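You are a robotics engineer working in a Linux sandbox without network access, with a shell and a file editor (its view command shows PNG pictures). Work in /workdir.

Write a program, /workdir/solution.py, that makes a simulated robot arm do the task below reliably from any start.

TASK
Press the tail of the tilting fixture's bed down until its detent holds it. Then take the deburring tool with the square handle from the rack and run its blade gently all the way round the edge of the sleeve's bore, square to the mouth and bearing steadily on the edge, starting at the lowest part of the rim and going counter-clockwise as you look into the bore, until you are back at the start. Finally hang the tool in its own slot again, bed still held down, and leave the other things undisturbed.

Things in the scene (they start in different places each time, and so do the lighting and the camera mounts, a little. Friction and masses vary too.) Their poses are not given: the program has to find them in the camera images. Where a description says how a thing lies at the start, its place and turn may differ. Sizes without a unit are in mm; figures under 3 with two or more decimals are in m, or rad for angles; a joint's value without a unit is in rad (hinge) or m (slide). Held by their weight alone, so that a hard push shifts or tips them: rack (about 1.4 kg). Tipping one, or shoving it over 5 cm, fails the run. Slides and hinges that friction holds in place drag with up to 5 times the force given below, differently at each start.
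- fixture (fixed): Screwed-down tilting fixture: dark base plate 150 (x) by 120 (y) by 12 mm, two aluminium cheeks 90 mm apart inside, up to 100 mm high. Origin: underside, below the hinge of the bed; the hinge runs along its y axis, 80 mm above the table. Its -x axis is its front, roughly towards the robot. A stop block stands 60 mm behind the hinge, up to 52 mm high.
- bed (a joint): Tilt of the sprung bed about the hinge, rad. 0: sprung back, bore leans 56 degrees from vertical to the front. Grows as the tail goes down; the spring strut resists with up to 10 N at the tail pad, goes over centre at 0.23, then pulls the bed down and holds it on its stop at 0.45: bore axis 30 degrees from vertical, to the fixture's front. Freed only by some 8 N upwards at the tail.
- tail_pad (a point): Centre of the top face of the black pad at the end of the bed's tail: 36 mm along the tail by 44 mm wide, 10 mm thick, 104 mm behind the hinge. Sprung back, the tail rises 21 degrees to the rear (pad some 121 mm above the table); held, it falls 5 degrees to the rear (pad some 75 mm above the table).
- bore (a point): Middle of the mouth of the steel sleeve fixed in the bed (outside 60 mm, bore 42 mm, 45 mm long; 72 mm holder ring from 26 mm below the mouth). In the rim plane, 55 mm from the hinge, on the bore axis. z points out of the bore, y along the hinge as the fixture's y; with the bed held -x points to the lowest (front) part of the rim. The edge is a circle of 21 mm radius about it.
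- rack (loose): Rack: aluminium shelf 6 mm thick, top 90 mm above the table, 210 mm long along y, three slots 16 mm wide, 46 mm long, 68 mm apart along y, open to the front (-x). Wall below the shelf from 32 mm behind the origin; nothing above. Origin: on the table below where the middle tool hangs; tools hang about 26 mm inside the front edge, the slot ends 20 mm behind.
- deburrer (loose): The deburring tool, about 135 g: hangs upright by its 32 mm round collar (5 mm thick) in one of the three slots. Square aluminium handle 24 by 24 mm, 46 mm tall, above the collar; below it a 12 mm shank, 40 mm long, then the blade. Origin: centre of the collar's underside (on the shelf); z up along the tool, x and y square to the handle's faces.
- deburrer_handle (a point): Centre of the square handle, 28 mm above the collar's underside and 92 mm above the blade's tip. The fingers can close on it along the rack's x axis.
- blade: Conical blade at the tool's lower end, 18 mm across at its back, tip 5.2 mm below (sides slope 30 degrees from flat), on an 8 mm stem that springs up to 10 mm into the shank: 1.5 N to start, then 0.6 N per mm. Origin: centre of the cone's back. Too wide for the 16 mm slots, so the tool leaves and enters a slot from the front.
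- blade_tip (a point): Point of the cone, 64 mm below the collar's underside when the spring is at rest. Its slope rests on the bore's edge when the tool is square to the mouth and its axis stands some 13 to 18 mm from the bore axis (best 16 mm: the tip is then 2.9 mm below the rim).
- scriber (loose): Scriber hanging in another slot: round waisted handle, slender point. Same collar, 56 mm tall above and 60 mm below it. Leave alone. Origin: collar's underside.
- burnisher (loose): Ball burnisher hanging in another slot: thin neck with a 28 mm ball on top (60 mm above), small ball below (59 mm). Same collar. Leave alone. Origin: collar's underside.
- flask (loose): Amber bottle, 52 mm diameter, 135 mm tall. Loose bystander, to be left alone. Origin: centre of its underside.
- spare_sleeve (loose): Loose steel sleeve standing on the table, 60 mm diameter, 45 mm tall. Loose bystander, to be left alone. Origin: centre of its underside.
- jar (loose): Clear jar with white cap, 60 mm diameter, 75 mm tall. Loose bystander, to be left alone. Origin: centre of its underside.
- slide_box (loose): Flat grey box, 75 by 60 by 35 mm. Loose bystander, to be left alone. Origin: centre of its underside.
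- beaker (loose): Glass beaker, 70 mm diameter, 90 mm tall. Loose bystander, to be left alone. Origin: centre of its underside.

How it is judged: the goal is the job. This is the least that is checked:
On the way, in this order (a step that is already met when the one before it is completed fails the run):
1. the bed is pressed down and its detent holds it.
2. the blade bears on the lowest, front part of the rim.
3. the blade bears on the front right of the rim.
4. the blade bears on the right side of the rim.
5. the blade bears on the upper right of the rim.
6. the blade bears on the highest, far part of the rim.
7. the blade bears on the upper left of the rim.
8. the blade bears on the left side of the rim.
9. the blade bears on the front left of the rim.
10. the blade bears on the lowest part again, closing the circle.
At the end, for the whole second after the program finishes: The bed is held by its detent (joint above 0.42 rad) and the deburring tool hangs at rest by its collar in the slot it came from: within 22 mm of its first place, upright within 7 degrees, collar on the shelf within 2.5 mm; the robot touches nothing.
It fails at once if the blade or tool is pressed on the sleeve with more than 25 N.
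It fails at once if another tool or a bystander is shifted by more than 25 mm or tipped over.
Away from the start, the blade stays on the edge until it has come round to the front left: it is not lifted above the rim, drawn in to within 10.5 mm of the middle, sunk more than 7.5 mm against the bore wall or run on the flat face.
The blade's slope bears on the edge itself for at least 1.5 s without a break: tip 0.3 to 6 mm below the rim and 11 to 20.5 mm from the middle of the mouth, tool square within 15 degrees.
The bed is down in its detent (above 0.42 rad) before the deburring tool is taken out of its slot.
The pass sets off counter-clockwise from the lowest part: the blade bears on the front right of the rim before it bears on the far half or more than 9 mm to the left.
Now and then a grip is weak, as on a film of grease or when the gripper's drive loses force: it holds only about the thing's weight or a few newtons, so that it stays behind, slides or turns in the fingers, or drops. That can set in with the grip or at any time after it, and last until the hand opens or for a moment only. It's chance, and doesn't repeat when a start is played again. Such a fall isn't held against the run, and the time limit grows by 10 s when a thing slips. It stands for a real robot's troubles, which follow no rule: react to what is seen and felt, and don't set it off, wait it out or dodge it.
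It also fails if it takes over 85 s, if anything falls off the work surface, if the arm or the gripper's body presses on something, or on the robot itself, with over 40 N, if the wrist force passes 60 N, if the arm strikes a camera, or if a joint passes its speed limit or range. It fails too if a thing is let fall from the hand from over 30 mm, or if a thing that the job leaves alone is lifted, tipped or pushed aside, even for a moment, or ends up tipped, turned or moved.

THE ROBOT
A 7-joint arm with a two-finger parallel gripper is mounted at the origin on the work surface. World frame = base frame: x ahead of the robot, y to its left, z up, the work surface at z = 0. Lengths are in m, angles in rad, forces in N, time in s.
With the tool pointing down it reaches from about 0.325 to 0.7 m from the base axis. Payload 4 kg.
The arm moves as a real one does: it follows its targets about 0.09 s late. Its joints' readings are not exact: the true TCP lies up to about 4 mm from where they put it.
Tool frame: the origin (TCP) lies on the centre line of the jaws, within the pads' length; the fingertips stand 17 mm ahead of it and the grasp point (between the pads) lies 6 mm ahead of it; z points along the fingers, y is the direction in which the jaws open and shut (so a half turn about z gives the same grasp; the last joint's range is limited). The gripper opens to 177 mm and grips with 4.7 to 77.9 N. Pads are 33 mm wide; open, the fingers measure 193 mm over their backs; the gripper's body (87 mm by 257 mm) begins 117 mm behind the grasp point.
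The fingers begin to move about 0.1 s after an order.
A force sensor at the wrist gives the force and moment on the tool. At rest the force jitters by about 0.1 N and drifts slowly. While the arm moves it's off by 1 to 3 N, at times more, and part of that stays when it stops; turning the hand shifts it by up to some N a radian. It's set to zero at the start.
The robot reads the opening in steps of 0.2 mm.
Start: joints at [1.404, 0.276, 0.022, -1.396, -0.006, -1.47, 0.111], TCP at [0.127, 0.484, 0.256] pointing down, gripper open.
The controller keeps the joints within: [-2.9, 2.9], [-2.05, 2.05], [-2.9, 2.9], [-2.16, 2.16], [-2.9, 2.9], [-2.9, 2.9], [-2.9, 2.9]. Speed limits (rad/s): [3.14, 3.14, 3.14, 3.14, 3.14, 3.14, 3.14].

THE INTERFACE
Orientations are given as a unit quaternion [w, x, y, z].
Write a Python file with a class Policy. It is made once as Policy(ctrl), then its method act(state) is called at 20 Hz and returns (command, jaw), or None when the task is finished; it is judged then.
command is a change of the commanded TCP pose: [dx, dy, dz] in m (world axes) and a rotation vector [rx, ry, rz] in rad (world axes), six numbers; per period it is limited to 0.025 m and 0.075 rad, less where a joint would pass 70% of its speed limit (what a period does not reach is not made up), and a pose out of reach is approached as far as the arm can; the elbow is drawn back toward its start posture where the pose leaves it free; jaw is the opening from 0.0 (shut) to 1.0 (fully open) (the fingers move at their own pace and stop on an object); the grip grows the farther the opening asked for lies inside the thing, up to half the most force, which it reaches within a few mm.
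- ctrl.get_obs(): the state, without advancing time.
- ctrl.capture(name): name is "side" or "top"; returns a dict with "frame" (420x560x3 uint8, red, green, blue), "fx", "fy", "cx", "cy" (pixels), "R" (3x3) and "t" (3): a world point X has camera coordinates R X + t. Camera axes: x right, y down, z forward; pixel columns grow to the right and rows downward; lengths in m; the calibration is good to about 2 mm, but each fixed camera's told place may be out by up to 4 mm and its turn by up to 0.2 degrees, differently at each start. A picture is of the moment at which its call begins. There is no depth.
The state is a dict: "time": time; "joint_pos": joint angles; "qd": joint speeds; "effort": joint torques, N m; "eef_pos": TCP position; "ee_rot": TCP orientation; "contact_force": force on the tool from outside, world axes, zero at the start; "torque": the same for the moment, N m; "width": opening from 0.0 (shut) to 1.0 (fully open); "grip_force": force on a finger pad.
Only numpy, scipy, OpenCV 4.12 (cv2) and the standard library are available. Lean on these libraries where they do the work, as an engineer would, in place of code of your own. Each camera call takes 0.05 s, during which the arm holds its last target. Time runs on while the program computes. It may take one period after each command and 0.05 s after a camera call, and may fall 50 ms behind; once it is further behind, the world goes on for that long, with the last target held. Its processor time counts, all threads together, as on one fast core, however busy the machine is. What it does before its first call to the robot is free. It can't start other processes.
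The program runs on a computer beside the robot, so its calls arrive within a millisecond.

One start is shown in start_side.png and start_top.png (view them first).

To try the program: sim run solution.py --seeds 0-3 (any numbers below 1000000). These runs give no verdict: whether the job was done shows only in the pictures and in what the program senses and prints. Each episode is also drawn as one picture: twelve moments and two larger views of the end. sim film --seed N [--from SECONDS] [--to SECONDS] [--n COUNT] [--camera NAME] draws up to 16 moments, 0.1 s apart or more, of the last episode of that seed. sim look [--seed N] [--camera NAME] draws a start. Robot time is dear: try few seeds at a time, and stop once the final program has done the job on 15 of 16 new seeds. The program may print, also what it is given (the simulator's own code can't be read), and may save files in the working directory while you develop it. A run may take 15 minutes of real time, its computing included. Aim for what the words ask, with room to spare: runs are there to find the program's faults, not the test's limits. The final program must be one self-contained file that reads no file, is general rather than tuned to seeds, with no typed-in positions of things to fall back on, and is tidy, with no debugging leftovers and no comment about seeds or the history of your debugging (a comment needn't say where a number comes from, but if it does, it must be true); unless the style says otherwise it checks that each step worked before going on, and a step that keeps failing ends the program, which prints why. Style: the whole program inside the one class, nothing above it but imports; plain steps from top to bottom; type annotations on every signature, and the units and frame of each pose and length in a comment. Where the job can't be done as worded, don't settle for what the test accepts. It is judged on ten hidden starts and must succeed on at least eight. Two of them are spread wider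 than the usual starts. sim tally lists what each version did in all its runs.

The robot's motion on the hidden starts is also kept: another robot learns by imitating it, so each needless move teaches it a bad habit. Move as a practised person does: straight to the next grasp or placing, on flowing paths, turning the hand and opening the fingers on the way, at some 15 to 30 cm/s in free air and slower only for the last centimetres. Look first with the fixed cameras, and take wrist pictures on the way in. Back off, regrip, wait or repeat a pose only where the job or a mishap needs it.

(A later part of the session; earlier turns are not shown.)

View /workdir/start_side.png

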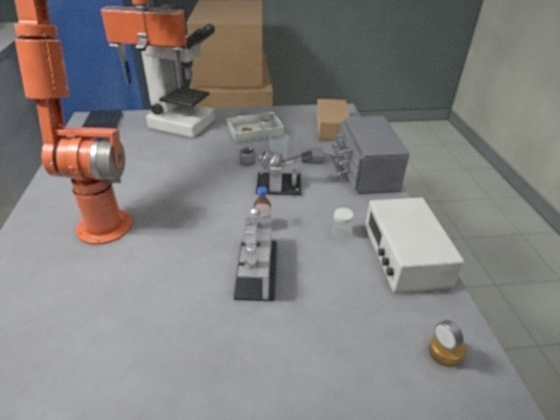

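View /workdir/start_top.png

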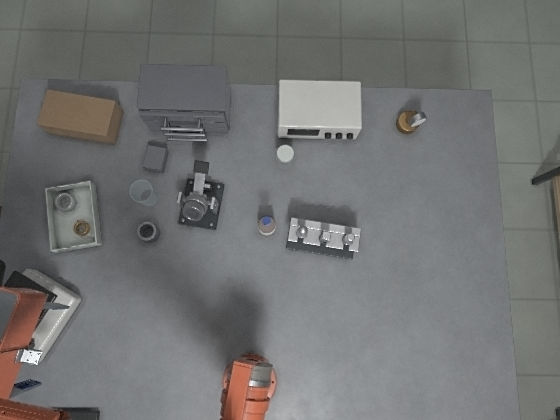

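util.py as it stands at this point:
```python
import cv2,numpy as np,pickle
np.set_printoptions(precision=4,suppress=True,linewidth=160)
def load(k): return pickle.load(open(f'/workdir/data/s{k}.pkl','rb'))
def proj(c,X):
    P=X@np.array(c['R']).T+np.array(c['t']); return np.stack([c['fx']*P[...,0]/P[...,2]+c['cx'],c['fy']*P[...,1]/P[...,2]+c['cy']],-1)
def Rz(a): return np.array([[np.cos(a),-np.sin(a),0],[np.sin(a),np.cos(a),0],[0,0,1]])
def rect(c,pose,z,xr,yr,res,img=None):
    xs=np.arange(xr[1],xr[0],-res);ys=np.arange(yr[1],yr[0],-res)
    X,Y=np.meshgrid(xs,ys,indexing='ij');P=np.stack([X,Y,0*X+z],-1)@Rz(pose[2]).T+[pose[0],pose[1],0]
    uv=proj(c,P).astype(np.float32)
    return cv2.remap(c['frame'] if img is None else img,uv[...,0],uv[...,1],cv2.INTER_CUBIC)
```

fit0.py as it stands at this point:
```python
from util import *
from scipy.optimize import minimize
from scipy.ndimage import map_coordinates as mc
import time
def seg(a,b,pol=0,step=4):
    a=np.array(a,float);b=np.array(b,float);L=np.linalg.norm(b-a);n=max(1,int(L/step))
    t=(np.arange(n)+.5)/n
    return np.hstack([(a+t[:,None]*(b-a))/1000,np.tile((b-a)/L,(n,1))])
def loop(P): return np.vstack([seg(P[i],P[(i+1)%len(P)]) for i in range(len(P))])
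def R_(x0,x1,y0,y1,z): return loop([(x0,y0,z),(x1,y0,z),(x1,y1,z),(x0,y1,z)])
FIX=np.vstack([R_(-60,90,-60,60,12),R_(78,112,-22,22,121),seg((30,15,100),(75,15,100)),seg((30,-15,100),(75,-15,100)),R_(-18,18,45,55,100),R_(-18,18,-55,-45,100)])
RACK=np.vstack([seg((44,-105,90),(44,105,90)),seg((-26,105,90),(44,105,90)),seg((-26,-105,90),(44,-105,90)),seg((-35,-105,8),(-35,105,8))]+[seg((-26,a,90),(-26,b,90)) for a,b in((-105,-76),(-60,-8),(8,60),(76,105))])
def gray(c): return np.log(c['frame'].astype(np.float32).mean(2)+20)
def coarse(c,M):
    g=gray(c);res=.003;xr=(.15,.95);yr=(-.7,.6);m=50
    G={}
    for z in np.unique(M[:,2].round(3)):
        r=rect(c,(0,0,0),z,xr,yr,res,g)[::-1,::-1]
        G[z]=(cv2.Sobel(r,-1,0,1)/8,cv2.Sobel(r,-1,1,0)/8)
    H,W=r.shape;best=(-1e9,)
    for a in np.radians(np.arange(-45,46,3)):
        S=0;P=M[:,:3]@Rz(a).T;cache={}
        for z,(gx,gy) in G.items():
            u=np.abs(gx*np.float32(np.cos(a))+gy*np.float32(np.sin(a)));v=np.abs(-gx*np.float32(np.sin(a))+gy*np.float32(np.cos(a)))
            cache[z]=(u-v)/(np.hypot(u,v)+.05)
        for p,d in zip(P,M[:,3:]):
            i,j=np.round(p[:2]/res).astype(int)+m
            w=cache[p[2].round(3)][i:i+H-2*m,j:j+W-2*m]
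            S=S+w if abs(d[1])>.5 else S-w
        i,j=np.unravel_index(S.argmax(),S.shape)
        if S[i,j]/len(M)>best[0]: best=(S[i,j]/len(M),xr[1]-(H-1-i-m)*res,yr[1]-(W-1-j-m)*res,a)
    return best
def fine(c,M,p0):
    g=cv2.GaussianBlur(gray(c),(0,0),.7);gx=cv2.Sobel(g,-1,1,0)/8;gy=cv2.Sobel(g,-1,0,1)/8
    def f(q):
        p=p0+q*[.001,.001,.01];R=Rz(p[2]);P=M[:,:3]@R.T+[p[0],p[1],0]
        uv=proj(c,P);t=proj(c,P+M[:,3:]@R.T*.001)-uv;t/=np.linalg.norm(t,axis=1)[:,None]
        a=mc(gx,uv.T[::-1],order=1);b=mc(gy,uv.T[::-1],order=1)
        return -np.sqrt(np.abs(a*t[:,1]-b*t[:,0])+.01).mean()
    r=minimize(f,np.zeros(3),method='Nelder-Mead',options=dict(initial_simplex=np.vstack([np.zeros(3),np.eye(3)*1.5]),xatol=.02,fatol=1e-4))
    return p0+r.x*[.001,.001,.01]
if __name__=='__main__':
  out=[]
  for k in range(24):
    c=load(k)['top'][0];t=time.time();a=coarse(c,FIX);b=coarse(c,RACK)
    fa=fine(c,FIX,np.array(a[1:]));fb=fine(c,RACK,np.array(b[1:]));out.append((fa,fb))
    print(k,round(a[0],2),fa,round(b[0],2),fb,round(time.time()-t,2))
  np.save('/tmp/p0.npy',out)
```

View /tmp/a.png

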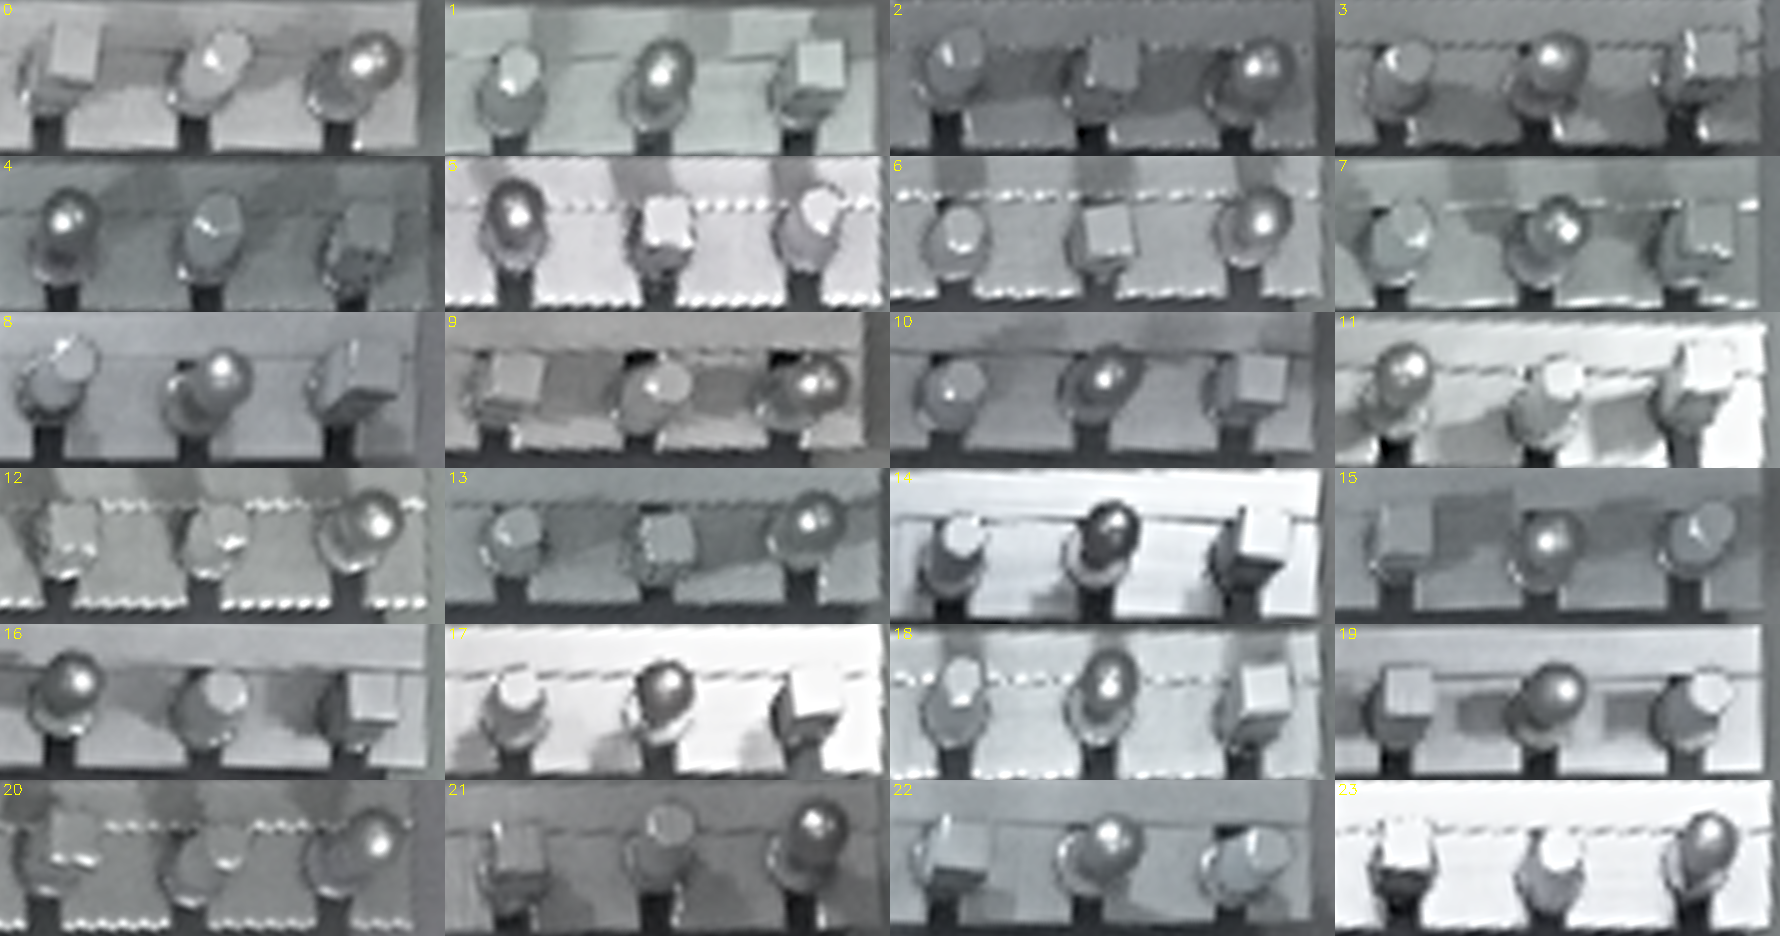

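```bash
cd /workdir; cat > vis.py <<'E'
import itertools
import cv2
import numpy as np
from scipy.optimize import minimize
from scipy.spatial.transform import Rotation
from scipy.ndimage import map_coordinates
class V:
    @staticmethod
    def frame(x=0.,y=0.,z=0.,yaw=0.,pitch=0.):
        T=np.eye(4);T[:3,:3]=Rotation.from_euler('ZY',[yaw,pitch]).as_matrix();T[:3,3]=x,y,z;return T
    def box(s,x,y,z,T=None):
        lim=np.array([x,y,z])/1000
        return ((np.eye(4) if T is None else T)@s.frame(*lim.mean(1)),(lim[:,1]-lim[:,0])/2)
    def fixture(s,tilt=0.):
        tail=s.frame(z=.08,pitch=tilt-np.radians(20.8))
        return [(s.box((-65,85),(-60,60),(0,12)),-1),(s.box((-18,18),(45,53),(12,100)),1),(s.box((-18,18),(-53,-45),(12,100)),1),
                (s.box((86,122),(-22,22),(-6,4),tail),-1),(s.box((25,87),(-15,15),(-6,2),tail),1),
                (s.box((-32,32),(-32,32),(-15,55),s.frame(z=.08,pitch=tilt-np.radians(55.8))),0)]
    def rack(s):
        return [(s.box((-40,60),(-105,105),(0,8)),-1),(s.box((32,44),(-105,105),(8,84)),0),(s.box((19,44),(-105,105),(84,90)),1)]+[(s.box((-26,20),y,(84,90)),1) for y in((-105,-76),(-60,-8),(8,60),(76,105))]+[(s.box((-16,20),(y-14,y+14),(90,140)),0) for y in(-68,0,68)]
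    @staticmethod
    def outline(model,eye,step=.003,inner=False):
        rows=[]
        for (T,half),shade in model:
            if not shade: continue
            e=(eye-T[:3,3])@T[:3,:3]
            for k,(a,b) in itertools.product(range(3),itertools.product((-1,1),repeat=2)):
                i,j=(k+1)%3,(k+2)%3
                seen=int(a*e[i]>half[i])+int(b*e[j]>half[j])
                if seen==0 or (seen==2 and not inner): continue
                n=max(1,round(2*half[k]/step));p=np.zeros((n,3))
                p[:,i],p[:,j],p[:,k]=a*half[i],b*half[j],((np.arange(n)+.5)*2/n-1)*half[k]
                nrm=np.cross(np.eye(3)[k],e-p);nrm*=-np.sign((nrm*p).sum(1,keepdims=True))*shade
                nrm/=np.linalg.norm(nrm,axis=1,keepdims=True)
                rows.append(np.hstack([p@T[:3,:3].T+T[:3,3],nrm@T[:3,:3].T]))
        rows=np.vstack(rows)
        for (T,half),_ in model:
            o=(rows[:,:3]-T[:3,3])@T[:3,:3];d=(eye-rows[:,:3])@T[:3,:3]+1e-9
            # step outwards a little so that edges of abutting boxes drop out
            t=np.stack([(-half+2e-4-o)/d,(half-2e-4-o)/d])
            hit=t.max(0).min(1)>np.maximum(t.min(0).max(1),0)
            rows=rows[~hit]
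        return rows
    @staticmethod
    def project(c,X):
        P=X@c['R'].T+c['t'];return P[...,:2]/P[...,2:]*[c['fx'],c['fy']]+[c['cx'],c['cy']]
    def prep(s,cs):
        c=dict(cs[0]);c['R']=np.array(c['R']);c['t']=np.array(c['t']);c['eye']=-c['R'].T@c['t']
        c['rgb']=np.mean([x['frame'] for x in cs],0).astype(np.float32)
        g=c['rgb'].mean(2);g=g/np.median(g);c['gray']=g
        c['grad']=np.dstack([cv2.Scharr(g,-1,1,0),cv2.Scharr(g,-1,0,1)])/32
        return c
    def response(s,c,rows,T):
        """T: (...,4,4) -> across, along gradient"""
        R=np.swapaxes(T[...,:3,:3],-1,-2)
        P=rows[:,:3]@R+T[...,None,:3,3];uv=s.project(c,P)
        n=s.project(c,P+rows[:,3:]@R*1e-3)-uv;n/=np.linalg.norm(n,axis=-1,keepdims=True)
        g=np.stack([map_coordinates(c['grad'][...,k],[uv[...,1],uv[...,0]],order=1) for k in(0,1)],-1)
        return (g*n).sum(-1),g[...,0]*n[...,1]-g[...,1]*n[...,0]
    def search(s,c,model):
        res=.003;m=50
        xs=np.arange(.15,.9,res);ys=np.arange(-.7,.6,res)
        X,Y=np.meshgrid(xs,ys,indexing='ij');G={}
        rows=s.outline(model,np.array([-.3,0,1.3]),.005)
        rows=rows[np.abs(rows[:,3:5]).max(1)>.9]
        lev=np.round(rows[:,2]/.01).astype(int)
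        for z in set(lev):
            uv=s.project(c,np.dstack([X,Y,0*X+z*.01])).astype(np.float32)
            r=cv2.remap(c['gray'],uv,None,cv2.INTER_LINEAR)
            gx,gy=cv2.Sobel(r,-1,0,1)/8,cv2.Sobel(r,-1,1,0)/8;n=np.hypot(gx,gy)+.03
            G[z]=gx/n,gy/n
        best=(-1,);H,W=X.shape
        for a in np.radians(np.arange(-51,52,3)):
            R=s.frame(yaw=a)[:3,:3];S=np.zeros((H-2*m,W-2*m),np.float32)
            for (i,j),n,z in zip(np.round((rows[:,:3]@R.T)[:,:2]/res).astype(int)+m,(rows[:,3:]@R.T).astype(np.float32),lev):
                for k in(0,1): S+=n[k]*G[z][k][i:i+H-2*m,j:j+W-2*m]
            i,j=np.unravel_index(S.argmax(),S.shape)
            if S[i,j]/len(rows)>best[0]: best=(S[i,j]/len(rows),xs[i+m],ys[j+m],a)
        return best
    def refine(s,c,model,p,free=3,span=3):
        T=s.frame(p[0],p[1],0,p[2]);rows=s.outline(model,(c['eye']-T[:3,3])@T[:3,:3])
        def pose(q): return p+np.pad(q,(0,3-free))*[.001,.001,.01]
        def cost(q):
            x,y,a=pose(q);u,v=s.response(c,rows,s.frame(x,y,0,a))
            return -np.mean(u/np.sqrt(np.hypot(u,v)+.03))
        q0=min((np.array([i,j,0.])[:free]*2 for i in range(-span,span+1) for j in range(-span,span+1)),key=cost)
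        r=minimize(cost,q0,method='Nelder-Mead',options=dict(initial_simplex=q0+np.vstack([np.zeros(free),np.eye(free)*1.5]),xatol=.05,fatol=1e-4))
        return pose(r.x),-r.fun
    def ring(s,ctr,axis,r,n=28):
        a=np.cross(axis,[0,1,0.]);a/=np.linalg.norm(a);b=np.cross(axis,a);b/=np.linalg.norm(b)
        t=np.linspace(0,2*np.pi,n,endpoint=False)[:,None];u=np.cos(t)*a+np.sin(t)*b
        return np.hstack([ctr+r*u,u])
    def tools(s,cams,poses):
        out=np.zeros((len(cams),3,3,13))
        dx=np.arange(-6,7)*.001
        for ci,(c,p) in enumerate(zip(cams,poses)):
          for k,y in enumerate((.068,0,-.068)):
            T=s.frame(p[0],p[1],0,p[2])@s.frame(0,y,.09);eye=(c['eye']-T[:3,3])@T[:3,:3]
            shapes=[s.outline([(s.box((-12,12),(-12,12),(5,51)),1)],eye,.003,True),s.ring([0,0,.056],[0,0,1],.010),s.ring([0,0,.046],eye,.014)]
            Ts=np.array([[T@s.frame(x,yy,0,a) for yy in(-.0015,0,.0015) for a in(-.08,0,.08)] for x in dx])
            for j,rows in enumerate(shapes):
                u,v=s.response(c,rows,Ts)
                out[ci,k,j]=((np.abs(u)-np.abs(v))/(np.hypot(u,v)+.02)).mean(-1).max(-1)
        return out
E
cat > t2.py <<'E'
from util import *
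from vis import *
import time
L='DSB SBD SDB SBD BSD BDS SDB SBD SBD DSB SBD BSD DSB SDB SBD DBS BSD SBD SBD DBS DSB DSB DBS DSB'.split()
v=V();D=[];PP=[]
for k in range(24):
    d=load(k);t=time.time();top=v.prep(d['top']);side=v.prep(d['side']);o=[];pp=[]
    for M in(v.fixture(),v.rack()):
        b=v.search(top,M);p,sc=v.refine(top,M,np.array(b[1:]),span=1);q,s2=v.refine(side,M,p,2,5)
        o+=[round(float(b[0]),2),round(sc,2),round(s2,2),((q-p)[:2]*1000).round(1)];pp+=[p,q]
    PP.append(pp)
    S=v.tools([top,side],[p,q]);mg=[]
    for W in(S[0],S[1],S.sum(0)):
        W=W.max(-1);sc={''.join('DSB'[j] for j in pm):sum(W[i,j] for i,j in enumerate(pm)) for pm in itertools.permutations(range(3))}
        mg.append(round(float(sc[L[k]]-max(x for n,x in sc.items() if n.index('D')!=L[k].index('D'))),2))
    print(k,*o,mg,S[:,L[k].index('D'),0].argmax(-1)-6,round(time.time()-t,2))
PP=np.array(PP);np.save('/tmp/pp.npy',PP)
for i in(0,2):e=(PP[:,i+1]-PP[:,i])*1000;print(e.mean(0),e.std(0))
E
OMP_NUM_THREADS=1 python3 t2.py
```

```text
0 0.41 0.41 0.25 [-5.  -0.2] 0.72 0.42 0.32 [-4.6 -1.2] [0.19, 0.11, 0.58] [4 5] 0.67
1 0.58 0.35 0.26 [  3.  -11.1] 0.68 0.35 0.2 [  5.3 -11.8] [0.15, -0.23, 0.05] [0 1] 0.64
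2 0.5 0.37 0.14 [-19.4   8.9] 0.66 0.38 0.33 [-0.4  2.5] [0.19, -0.22, -0.01] [ 0 -1] 0.66
3 0.47 0.34 0.23 [ 0.7 -4.9] 0.71 0.37 0.24 [2.  2.1] [0.18, 0.24, 0.39] [6 3] 0.63
4 0.64 0.38 0.23 [-0.1  5. ] 0.7 0.39 0.3 [1.6 1.3] [0.08, -0.2, -0.0] [-6 -4] 0.65
5 0.45 0.41 0.27 [-1.4  3.6] 0.67 0.45 0.23 [2.8 0.1] [0.16, -0.03, 0.28] [-1 -1] 0.67
6 0.49 0.39 0.26 [3.  4.5] 0.64 0.37 0.24 [2.4 3.5] [0.1, -0.18, 0.01] [-6 -4] 0.66
7 0.64 0.44 0.26 [-1.6 -4.7] 0.68 0.44 0.33 [-0.7 -2.5] [0.23, -0.07, 0.51] [-6 -5] 0.65
8 0.33 0.31 0.26 [-3.3  3.2] 0.67 0.38 0.3 [-1.6  3.4] [0.23, 0.22, 0.46] [2 4] 0.69
9 0.6 0.36 0.2 [-10.2   4.6] 0.7 0.41 0.33 [-7.7  0.7] [0.05, 0.07, 0.17] [2 0] 0.68
10 0.54 0.38 0.21 [-1.6  9. ] 0.7 0.24 0.22 [-0.4  7. ] [0.11, 0.08, 0.33] [-1  0] 0.69
11 0.5 0.41 0.28 [-8.1  2.3] 0.69 0.47 0.42 [-2.6  1.6] [0.17, -0.14, 0.33] [5 6] 0.65
12 0.44 0.4 0.28 [5.6 6.3] 0.65 0.25 0.2 [5.6 1.2] [0.02, 0.2, 0.41] [0 1] 0.68
13 0.41 0.37 0.22 [-6.3  2.2] 0.65 0.21 0.43 [-4.9  1. ] [0.13, -0.04, 0.13] [ 0 -4] 0.65
14 0.52 0.29 0.2 [ 2.4 -5.9] 0.7 0.48 0.33 [ 0.  -4.9] [-0.02, 0.28, 0.37] [-5  3] 0.68
15 0.63 0.38 0.21 [3.3 1.5] 0.68 0.38 0.26 [ 3.8 -3.8] [0.18, -0.3, -0.02] [4 0] 0.66
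16 0.52 0.41 0.27 [-1.4  1.8] 0.65 0.39 0.21 [2.7 1.8] [0.14, 0.01, 0.22] [-1 -3] 0.7
17 0.42 0.3 0.21 [-0.8 -4. ] 0.69 0.41 0.38 [ 0.1 -1.8] [0.08, -0.72, -0.29] [-4  2] 0.68
18 0.46 0.35 0.23 [-1.3  9. ] 0.67 0.42 0.29 [1.4 3.8] [0.12, 0.0, 0.19] [-1  3] 0.69
19 0.46 0.39 0.26 [-1.5 -0.9] 0.72 0.45 0.34 [-0.5 -4.2] [0.03, -0.05, 0.15] [3 2] 0.65
20 0.66 0.37 0.3 [ 0.1 -1.4] 0.58 0.35 0.3 [0.5 0.8] [-0.07, -0.08, -0.17] [0 1] 0.66
21 0.27 0.26 0.26 [-7.8 -8.8] 0.6 0.3 0.25 [-5.6 -9. ] [0.24, 0.14, 0.56] [3 0] 0.65
22 0.46 0.29 0.23 [-1.3  2.3] 0.67 0.36 0.27 [0.6 3.1] [0.11, -0.08, 0.12] [0 0] 0.68
23 0.45 0.33 0.23 [-6.4  1.5] 0.65 0.4 0.25 [-4.5  0.7] [-0.09, -0.27, -0.06] [0 1] 0.65
[-2.4775  0.9844  0.    ] [5.2303 5.2879 0.    ]
[-0.1966 -0.1893  0.    ] [3.3397 4.0929 0.    ]
```

```bash
cd /workdir; mkdir -p logs; cat vis.py > exp1.py; cat >> exp1.py <<'E'
import pickle,time
class Policy(V):
    def __init__(s,ctrl):
        s.ctrl=ctrl;s.log=[];s.pics=[];s.tag='';s.gen=s.run();s.jaw=1.
    def act(s,st):
        s.st=st;r=next(s.gen,None)
        s.log.append(dict(st,cmd=s.cmd.copy(),tag=s.tag,jaw=s.jaw))
        if r is None: pickle.dump((s.log,s.pics,s.info),open(f'/workdir/logs/e{time.time_ns()}.pkl','wb'))
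        return r
    def rot(s,p): return Rotation.from_euler('ZYZ',[p[3],p[4]+np.pi,np.pi/2])
    def send(s,p):
        R=s.rot(p);d=np.r_[p[:3]-s.cmd[:3],(R*s.R.inv()).as_rotvec()];s.cmd=p.copy();s.R=R
        return d,s.jaw
    def glide(s,*legs,smooth=8):
        t=[0];P=[s.cmd]
        for p,v in legs:
            t.append(t[-1]+max(np.linalg.norm(p[:3]-P[-1][:3])/v,np.abs(p[3:]-P[-1][3:]).max()/.9,.01));P.append(p)
        P=np.array(P);w=np.hanning(smooth+2)[1:-1];w/=w.sum()
        tt=np.arange(-smooth+2,t[-1]/.05+smooth)*.05
        for q in np.array([np.convolve(np.interp(tt,t,P[:,k]),w,'valid') for k in range(5)]).T: yield s.send(q)
    def wait(s,n):
        for _ in range(n): yield s.send(s.cmd)
    def snap(s): s.pics.append((s.tag,s.st,s.ctrl.capture('top'),s.ctrl.capture('side')))
    def run(s):
        s.tag='start';s.snap()
        top=s.prep([s.pics[0][2]]);side=s.prep([s.pics[0][3]])
        M=s.fixture();f,_=s.refine(top,M,np.array(s.search(top,M)[1:]),span=1)
        M=s.rack();r,_=s.refine(top,M,np.array(s.search(top,M)[1:]),span=1);r2,_=s.refine(side,M,r,2,4)
        S=s.tools([top],[r])[0];W=S.max(-1);pm=max(itertools.permutations(range(3)),key=lambda pm:sum(W[i,j] for i,j in enumerate(pm)))
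        k=pm.index(0);dx=(S[k,0].argmax()-6)*.001
        off=(r2-r)*[.5,.3,0];f=f+off;r=r+off;s.info=(f,r,k,dx);print(s.info)
        q=s.st['ee_rot'];s.R=Rotation.from_quat(np.r_[q[1:],q[0]]);y=s.R.as_matrix()[:,1];s.cmd=np.r_[s.st['eef_pos'],np.arctan2(y[1],y[0]),0]
        print((s.rot(s.cmd)*s.R.inv()).as_rotvec())
        F=s.frame(f[0],f[1],0,f[2]);K=s.frame(r[0],r[1],0,r[2])@s.frame(dx,.068*(1-k),.09)
        def at(T,x,y,z,yaw,pitch=0): return np.r_[(T@[x,y,z,1])[:3],yaw,pitch]
        s.jaw=0;s.tag='topad'
        yield from s.glide((at(F,.096,0,.21,f[2]),.28),(at(F,.096,0,.15,f[2]),.15));s.snap()
        s.tag='press'
        yield from s.glide((at(F,.096,0,.138,f[2]),.05),(at(F,.102,0,.115,f[2]),.05),(at(F,.104,0,.096,f[2]),.05));yield from s.wait(6);s.snap()
        s.tag='torack';s.jaw=.35
        yield from s.glide((at(F,.104,0,.22,f[2]),.25),(at(K,0,0,.13,r[2]),.28),(at(K,0,0,.08,r[2]),.2),(at(K,0,0,.03,r[2]),.08));s.snap()
        s.tag='grip';s.jaw=0;yield from s.wait(20);s.snap()
        s.tag='out'
        yield from s.glide((at(K,0,0,.033,r[2]),.02),(at(K,-.045,0,.034,r[2]),.06),(at(K,-.05,0,.19,r[2]),.2));s.snap()
        B=F@s.frame(z=.08,pitch=-np.pi/6)@s.frame(z=.055+.094)
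        def b(x,y,z): return at(B,x,y,z,f[2],-np.pi/6)
        s.tag='tobore';yield from s.glide((b(-.016,0,.06),.25),(b(-.016,0,.01),.08));yield from s.wait(10);s.snap()
        s.tag='aircircle'
        for a in np.linspace(0,2*np.pi,140): yield s.send(b(-.016*np.cos(a),-.016*np.sin(a),.01))
        yield from s.wait(10);f0=np.mean([l['contact_force'] for l in s.log[-5:]],0)
        s.tag='down';z=.01
        while (s.st['contact_force']-f0)@B[:3,2]<3.5 and z>-.014: z-=.0003;yield s.send(b(-.016,0,z))
        print('z',z);yield from s.wait(10);s.snap()
        s.tag='circle'
        for a in np.linspace(0,2*np.pi,140): yield s.send(b(-.016*np.cos(a),-.016*np.sin(a),z))
        yield from s.wait(10)
        s.tag='back';yield from s.glide((b(-.016,0,.06),.1),(at(K,-.05,0,.19,r[2]),.25),(at(K,-.045,0,.034,r[2]),.2))
        s.tag='in';yield from s.glide((at(K,0,0,.033,r[2]),.04),(at(K,0,0,.03,r[2]),.02))
        s.tag='open';s.jaw=.35;yield from s.wait(10);yield from s.glide((at(K,0,0,.12,r[2]),.2))
E
sim run exp1.py --seeds 0-1; ls pics logs
```

```text
seed 0: ran (43.77 s, 0.67 s of it while the program computed)
  peaks (forces smoothed over 0.04 s; joint_speed as a share of its limit): {'wrist_N': 13.38, 'joint_speed': 0.49}
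  printed:
    (array([ 0.51799349,  0.1469239 , -0.38641087]), array([ 0.5515833 , -0.37422358,  0.0524564 ]), 0, np.float64(0.004))
    [ 1.44078242e-03 -3.33488957e-03 -3.19553468e-06]
    z -0.014299999999999995
seed 1: ran (42.61 s, 0.61 s of it while the program computed)
  peaks (forces smoothed over 0.04 s; joint_speed as a share of its limit): {'wrist_N': 9.19, 'joint_speed': 0.3}
  printed:
    (array([0.53322022, 0.19811595, 0.36461656]), array([ 0.54638875, -0.2553828 , -0.12025202]), 2, np.float64(0.0))
    [ 1.43463555e-03 -3.33337364e-03 -3.18649531e-06]
    z -0.007699999999999996
seed 0 drawn, picture: /workdir/pics/film_26_0.png
seed 1 drawn, picture: /workdir/pics/film_26_1.png
2 run
logs:
e1799217361681543724.pkl
e1799217365081498065.pkl

pics:
film_26_0.png
film_26_1.png
look_1.png
```

View /workdir/pics/film_26_0.png

```bash
cd /workdir; cat > plot.py <<'E'
from util import *
import sys,glob
from scipy.spatial.transform import Rotation
def panel(t,Y,title,tags,W=1800,H=200,lim=None):
    Y=np.array(Y,float).reshape(len(t),-1);im=np.full((H,W,3),255,np.uint8)
    lo,hi=lim or (Y.min(),Y.max());hi+=1e-9
    X=((t-t[0])/(t[-1]-t[0])*(W-60)+55).astype(int)
    stp=10**np.floor(np.log10((hi-lo)/2.5));stp*= 2 if (hi-lo)/stp>12 else 1
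    for v in np.arange(np.ceil(lo/stp)*stp,hi,stp):
        y=int(H-5-(v-lo)/(hi-lo)*(H-10));cv2.line(im,(50,y),(W,y),(225,)*3);cv2.putText(im,f'{v:.3g}',(0,y+4),0,.35,(0,0,0))
    for i in range(len(t)):
        if i==0 or tags[i]!=tags[i-1]: cv2.line(im,(X[i],0),(X[i],H),(170,)*3);cv2.putText(im,f'{tags[i]}',(X[i],H-16),0,.35,(0,0,0));cv2.putText(im,f'{t[i]:.1f}',(X[i],H-4),0,.35,(0,0,0))
    for k,c in zip(range(Y.shape[1]),[(0,0,255),(0,160,0),(255,0,0),(0,0,0),(200,0,200),(0,180,200),(200,200,0)]):
        cv2.polylines(im,[np.c_[X,np.clip(H-5-(Y[:,k]-lo)/(hi-lo)*(H-10),-5,H+5)].astype(np.int32)],False,c,1,cv2.LINE_AA)
    cv2.putText(im,title,(60,14),0,.5,(0,0,0));return im
def show(f,out,t0=0,t1=1e9):
    log=pickle.load(open(f,'rb'))[0];log=[l for l in log if t0<=l['time']<=t1];g=lambda k:np.array([l[k] for l in log]);t=g('time');tags=g('tag')
    R=Rotation.from_quat(g('ee_rot')[:,[1,2,3,0]])
    e=(g('eef_pos')[3:]-g('cmd')[:-3,:3]*.8-g('cmd')[1:-2,:3]*.2)*1000;e=np.vstack([e[:3],e])
    cv2.imwrite(out,np.vstack([panel(t,g('contact_force'),'F world',tags,H=260),panel(t,R.inv().apply(g('contact_force')),'F tool',tags,H=260),panel(t,R.inv().apply(g('torque')),'M tool',tags),panel(t,e,'err mm',tags,lim=(-3,3)),panel(t,g('joint_pos'),'q',tags),panel(t,np.c_[g('grip_force'),np.minimum(g('width')*177,60)],'grip,width',tags,H=140)]))
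if __name__=='__main__':
    F=sorted(glob.glob('logs/*.pkl'));a=sys.argv[1];show(F[int(a)] if not a.endswith('pkl') else a,sys.argv[2],*map(float,sys.argv[3:]))
E
python3 plot.py 0 /tmp/a.png; python3 plot.py 1 /tmp/b.png
```

View /tmp/a.png

View /tmp/b.png

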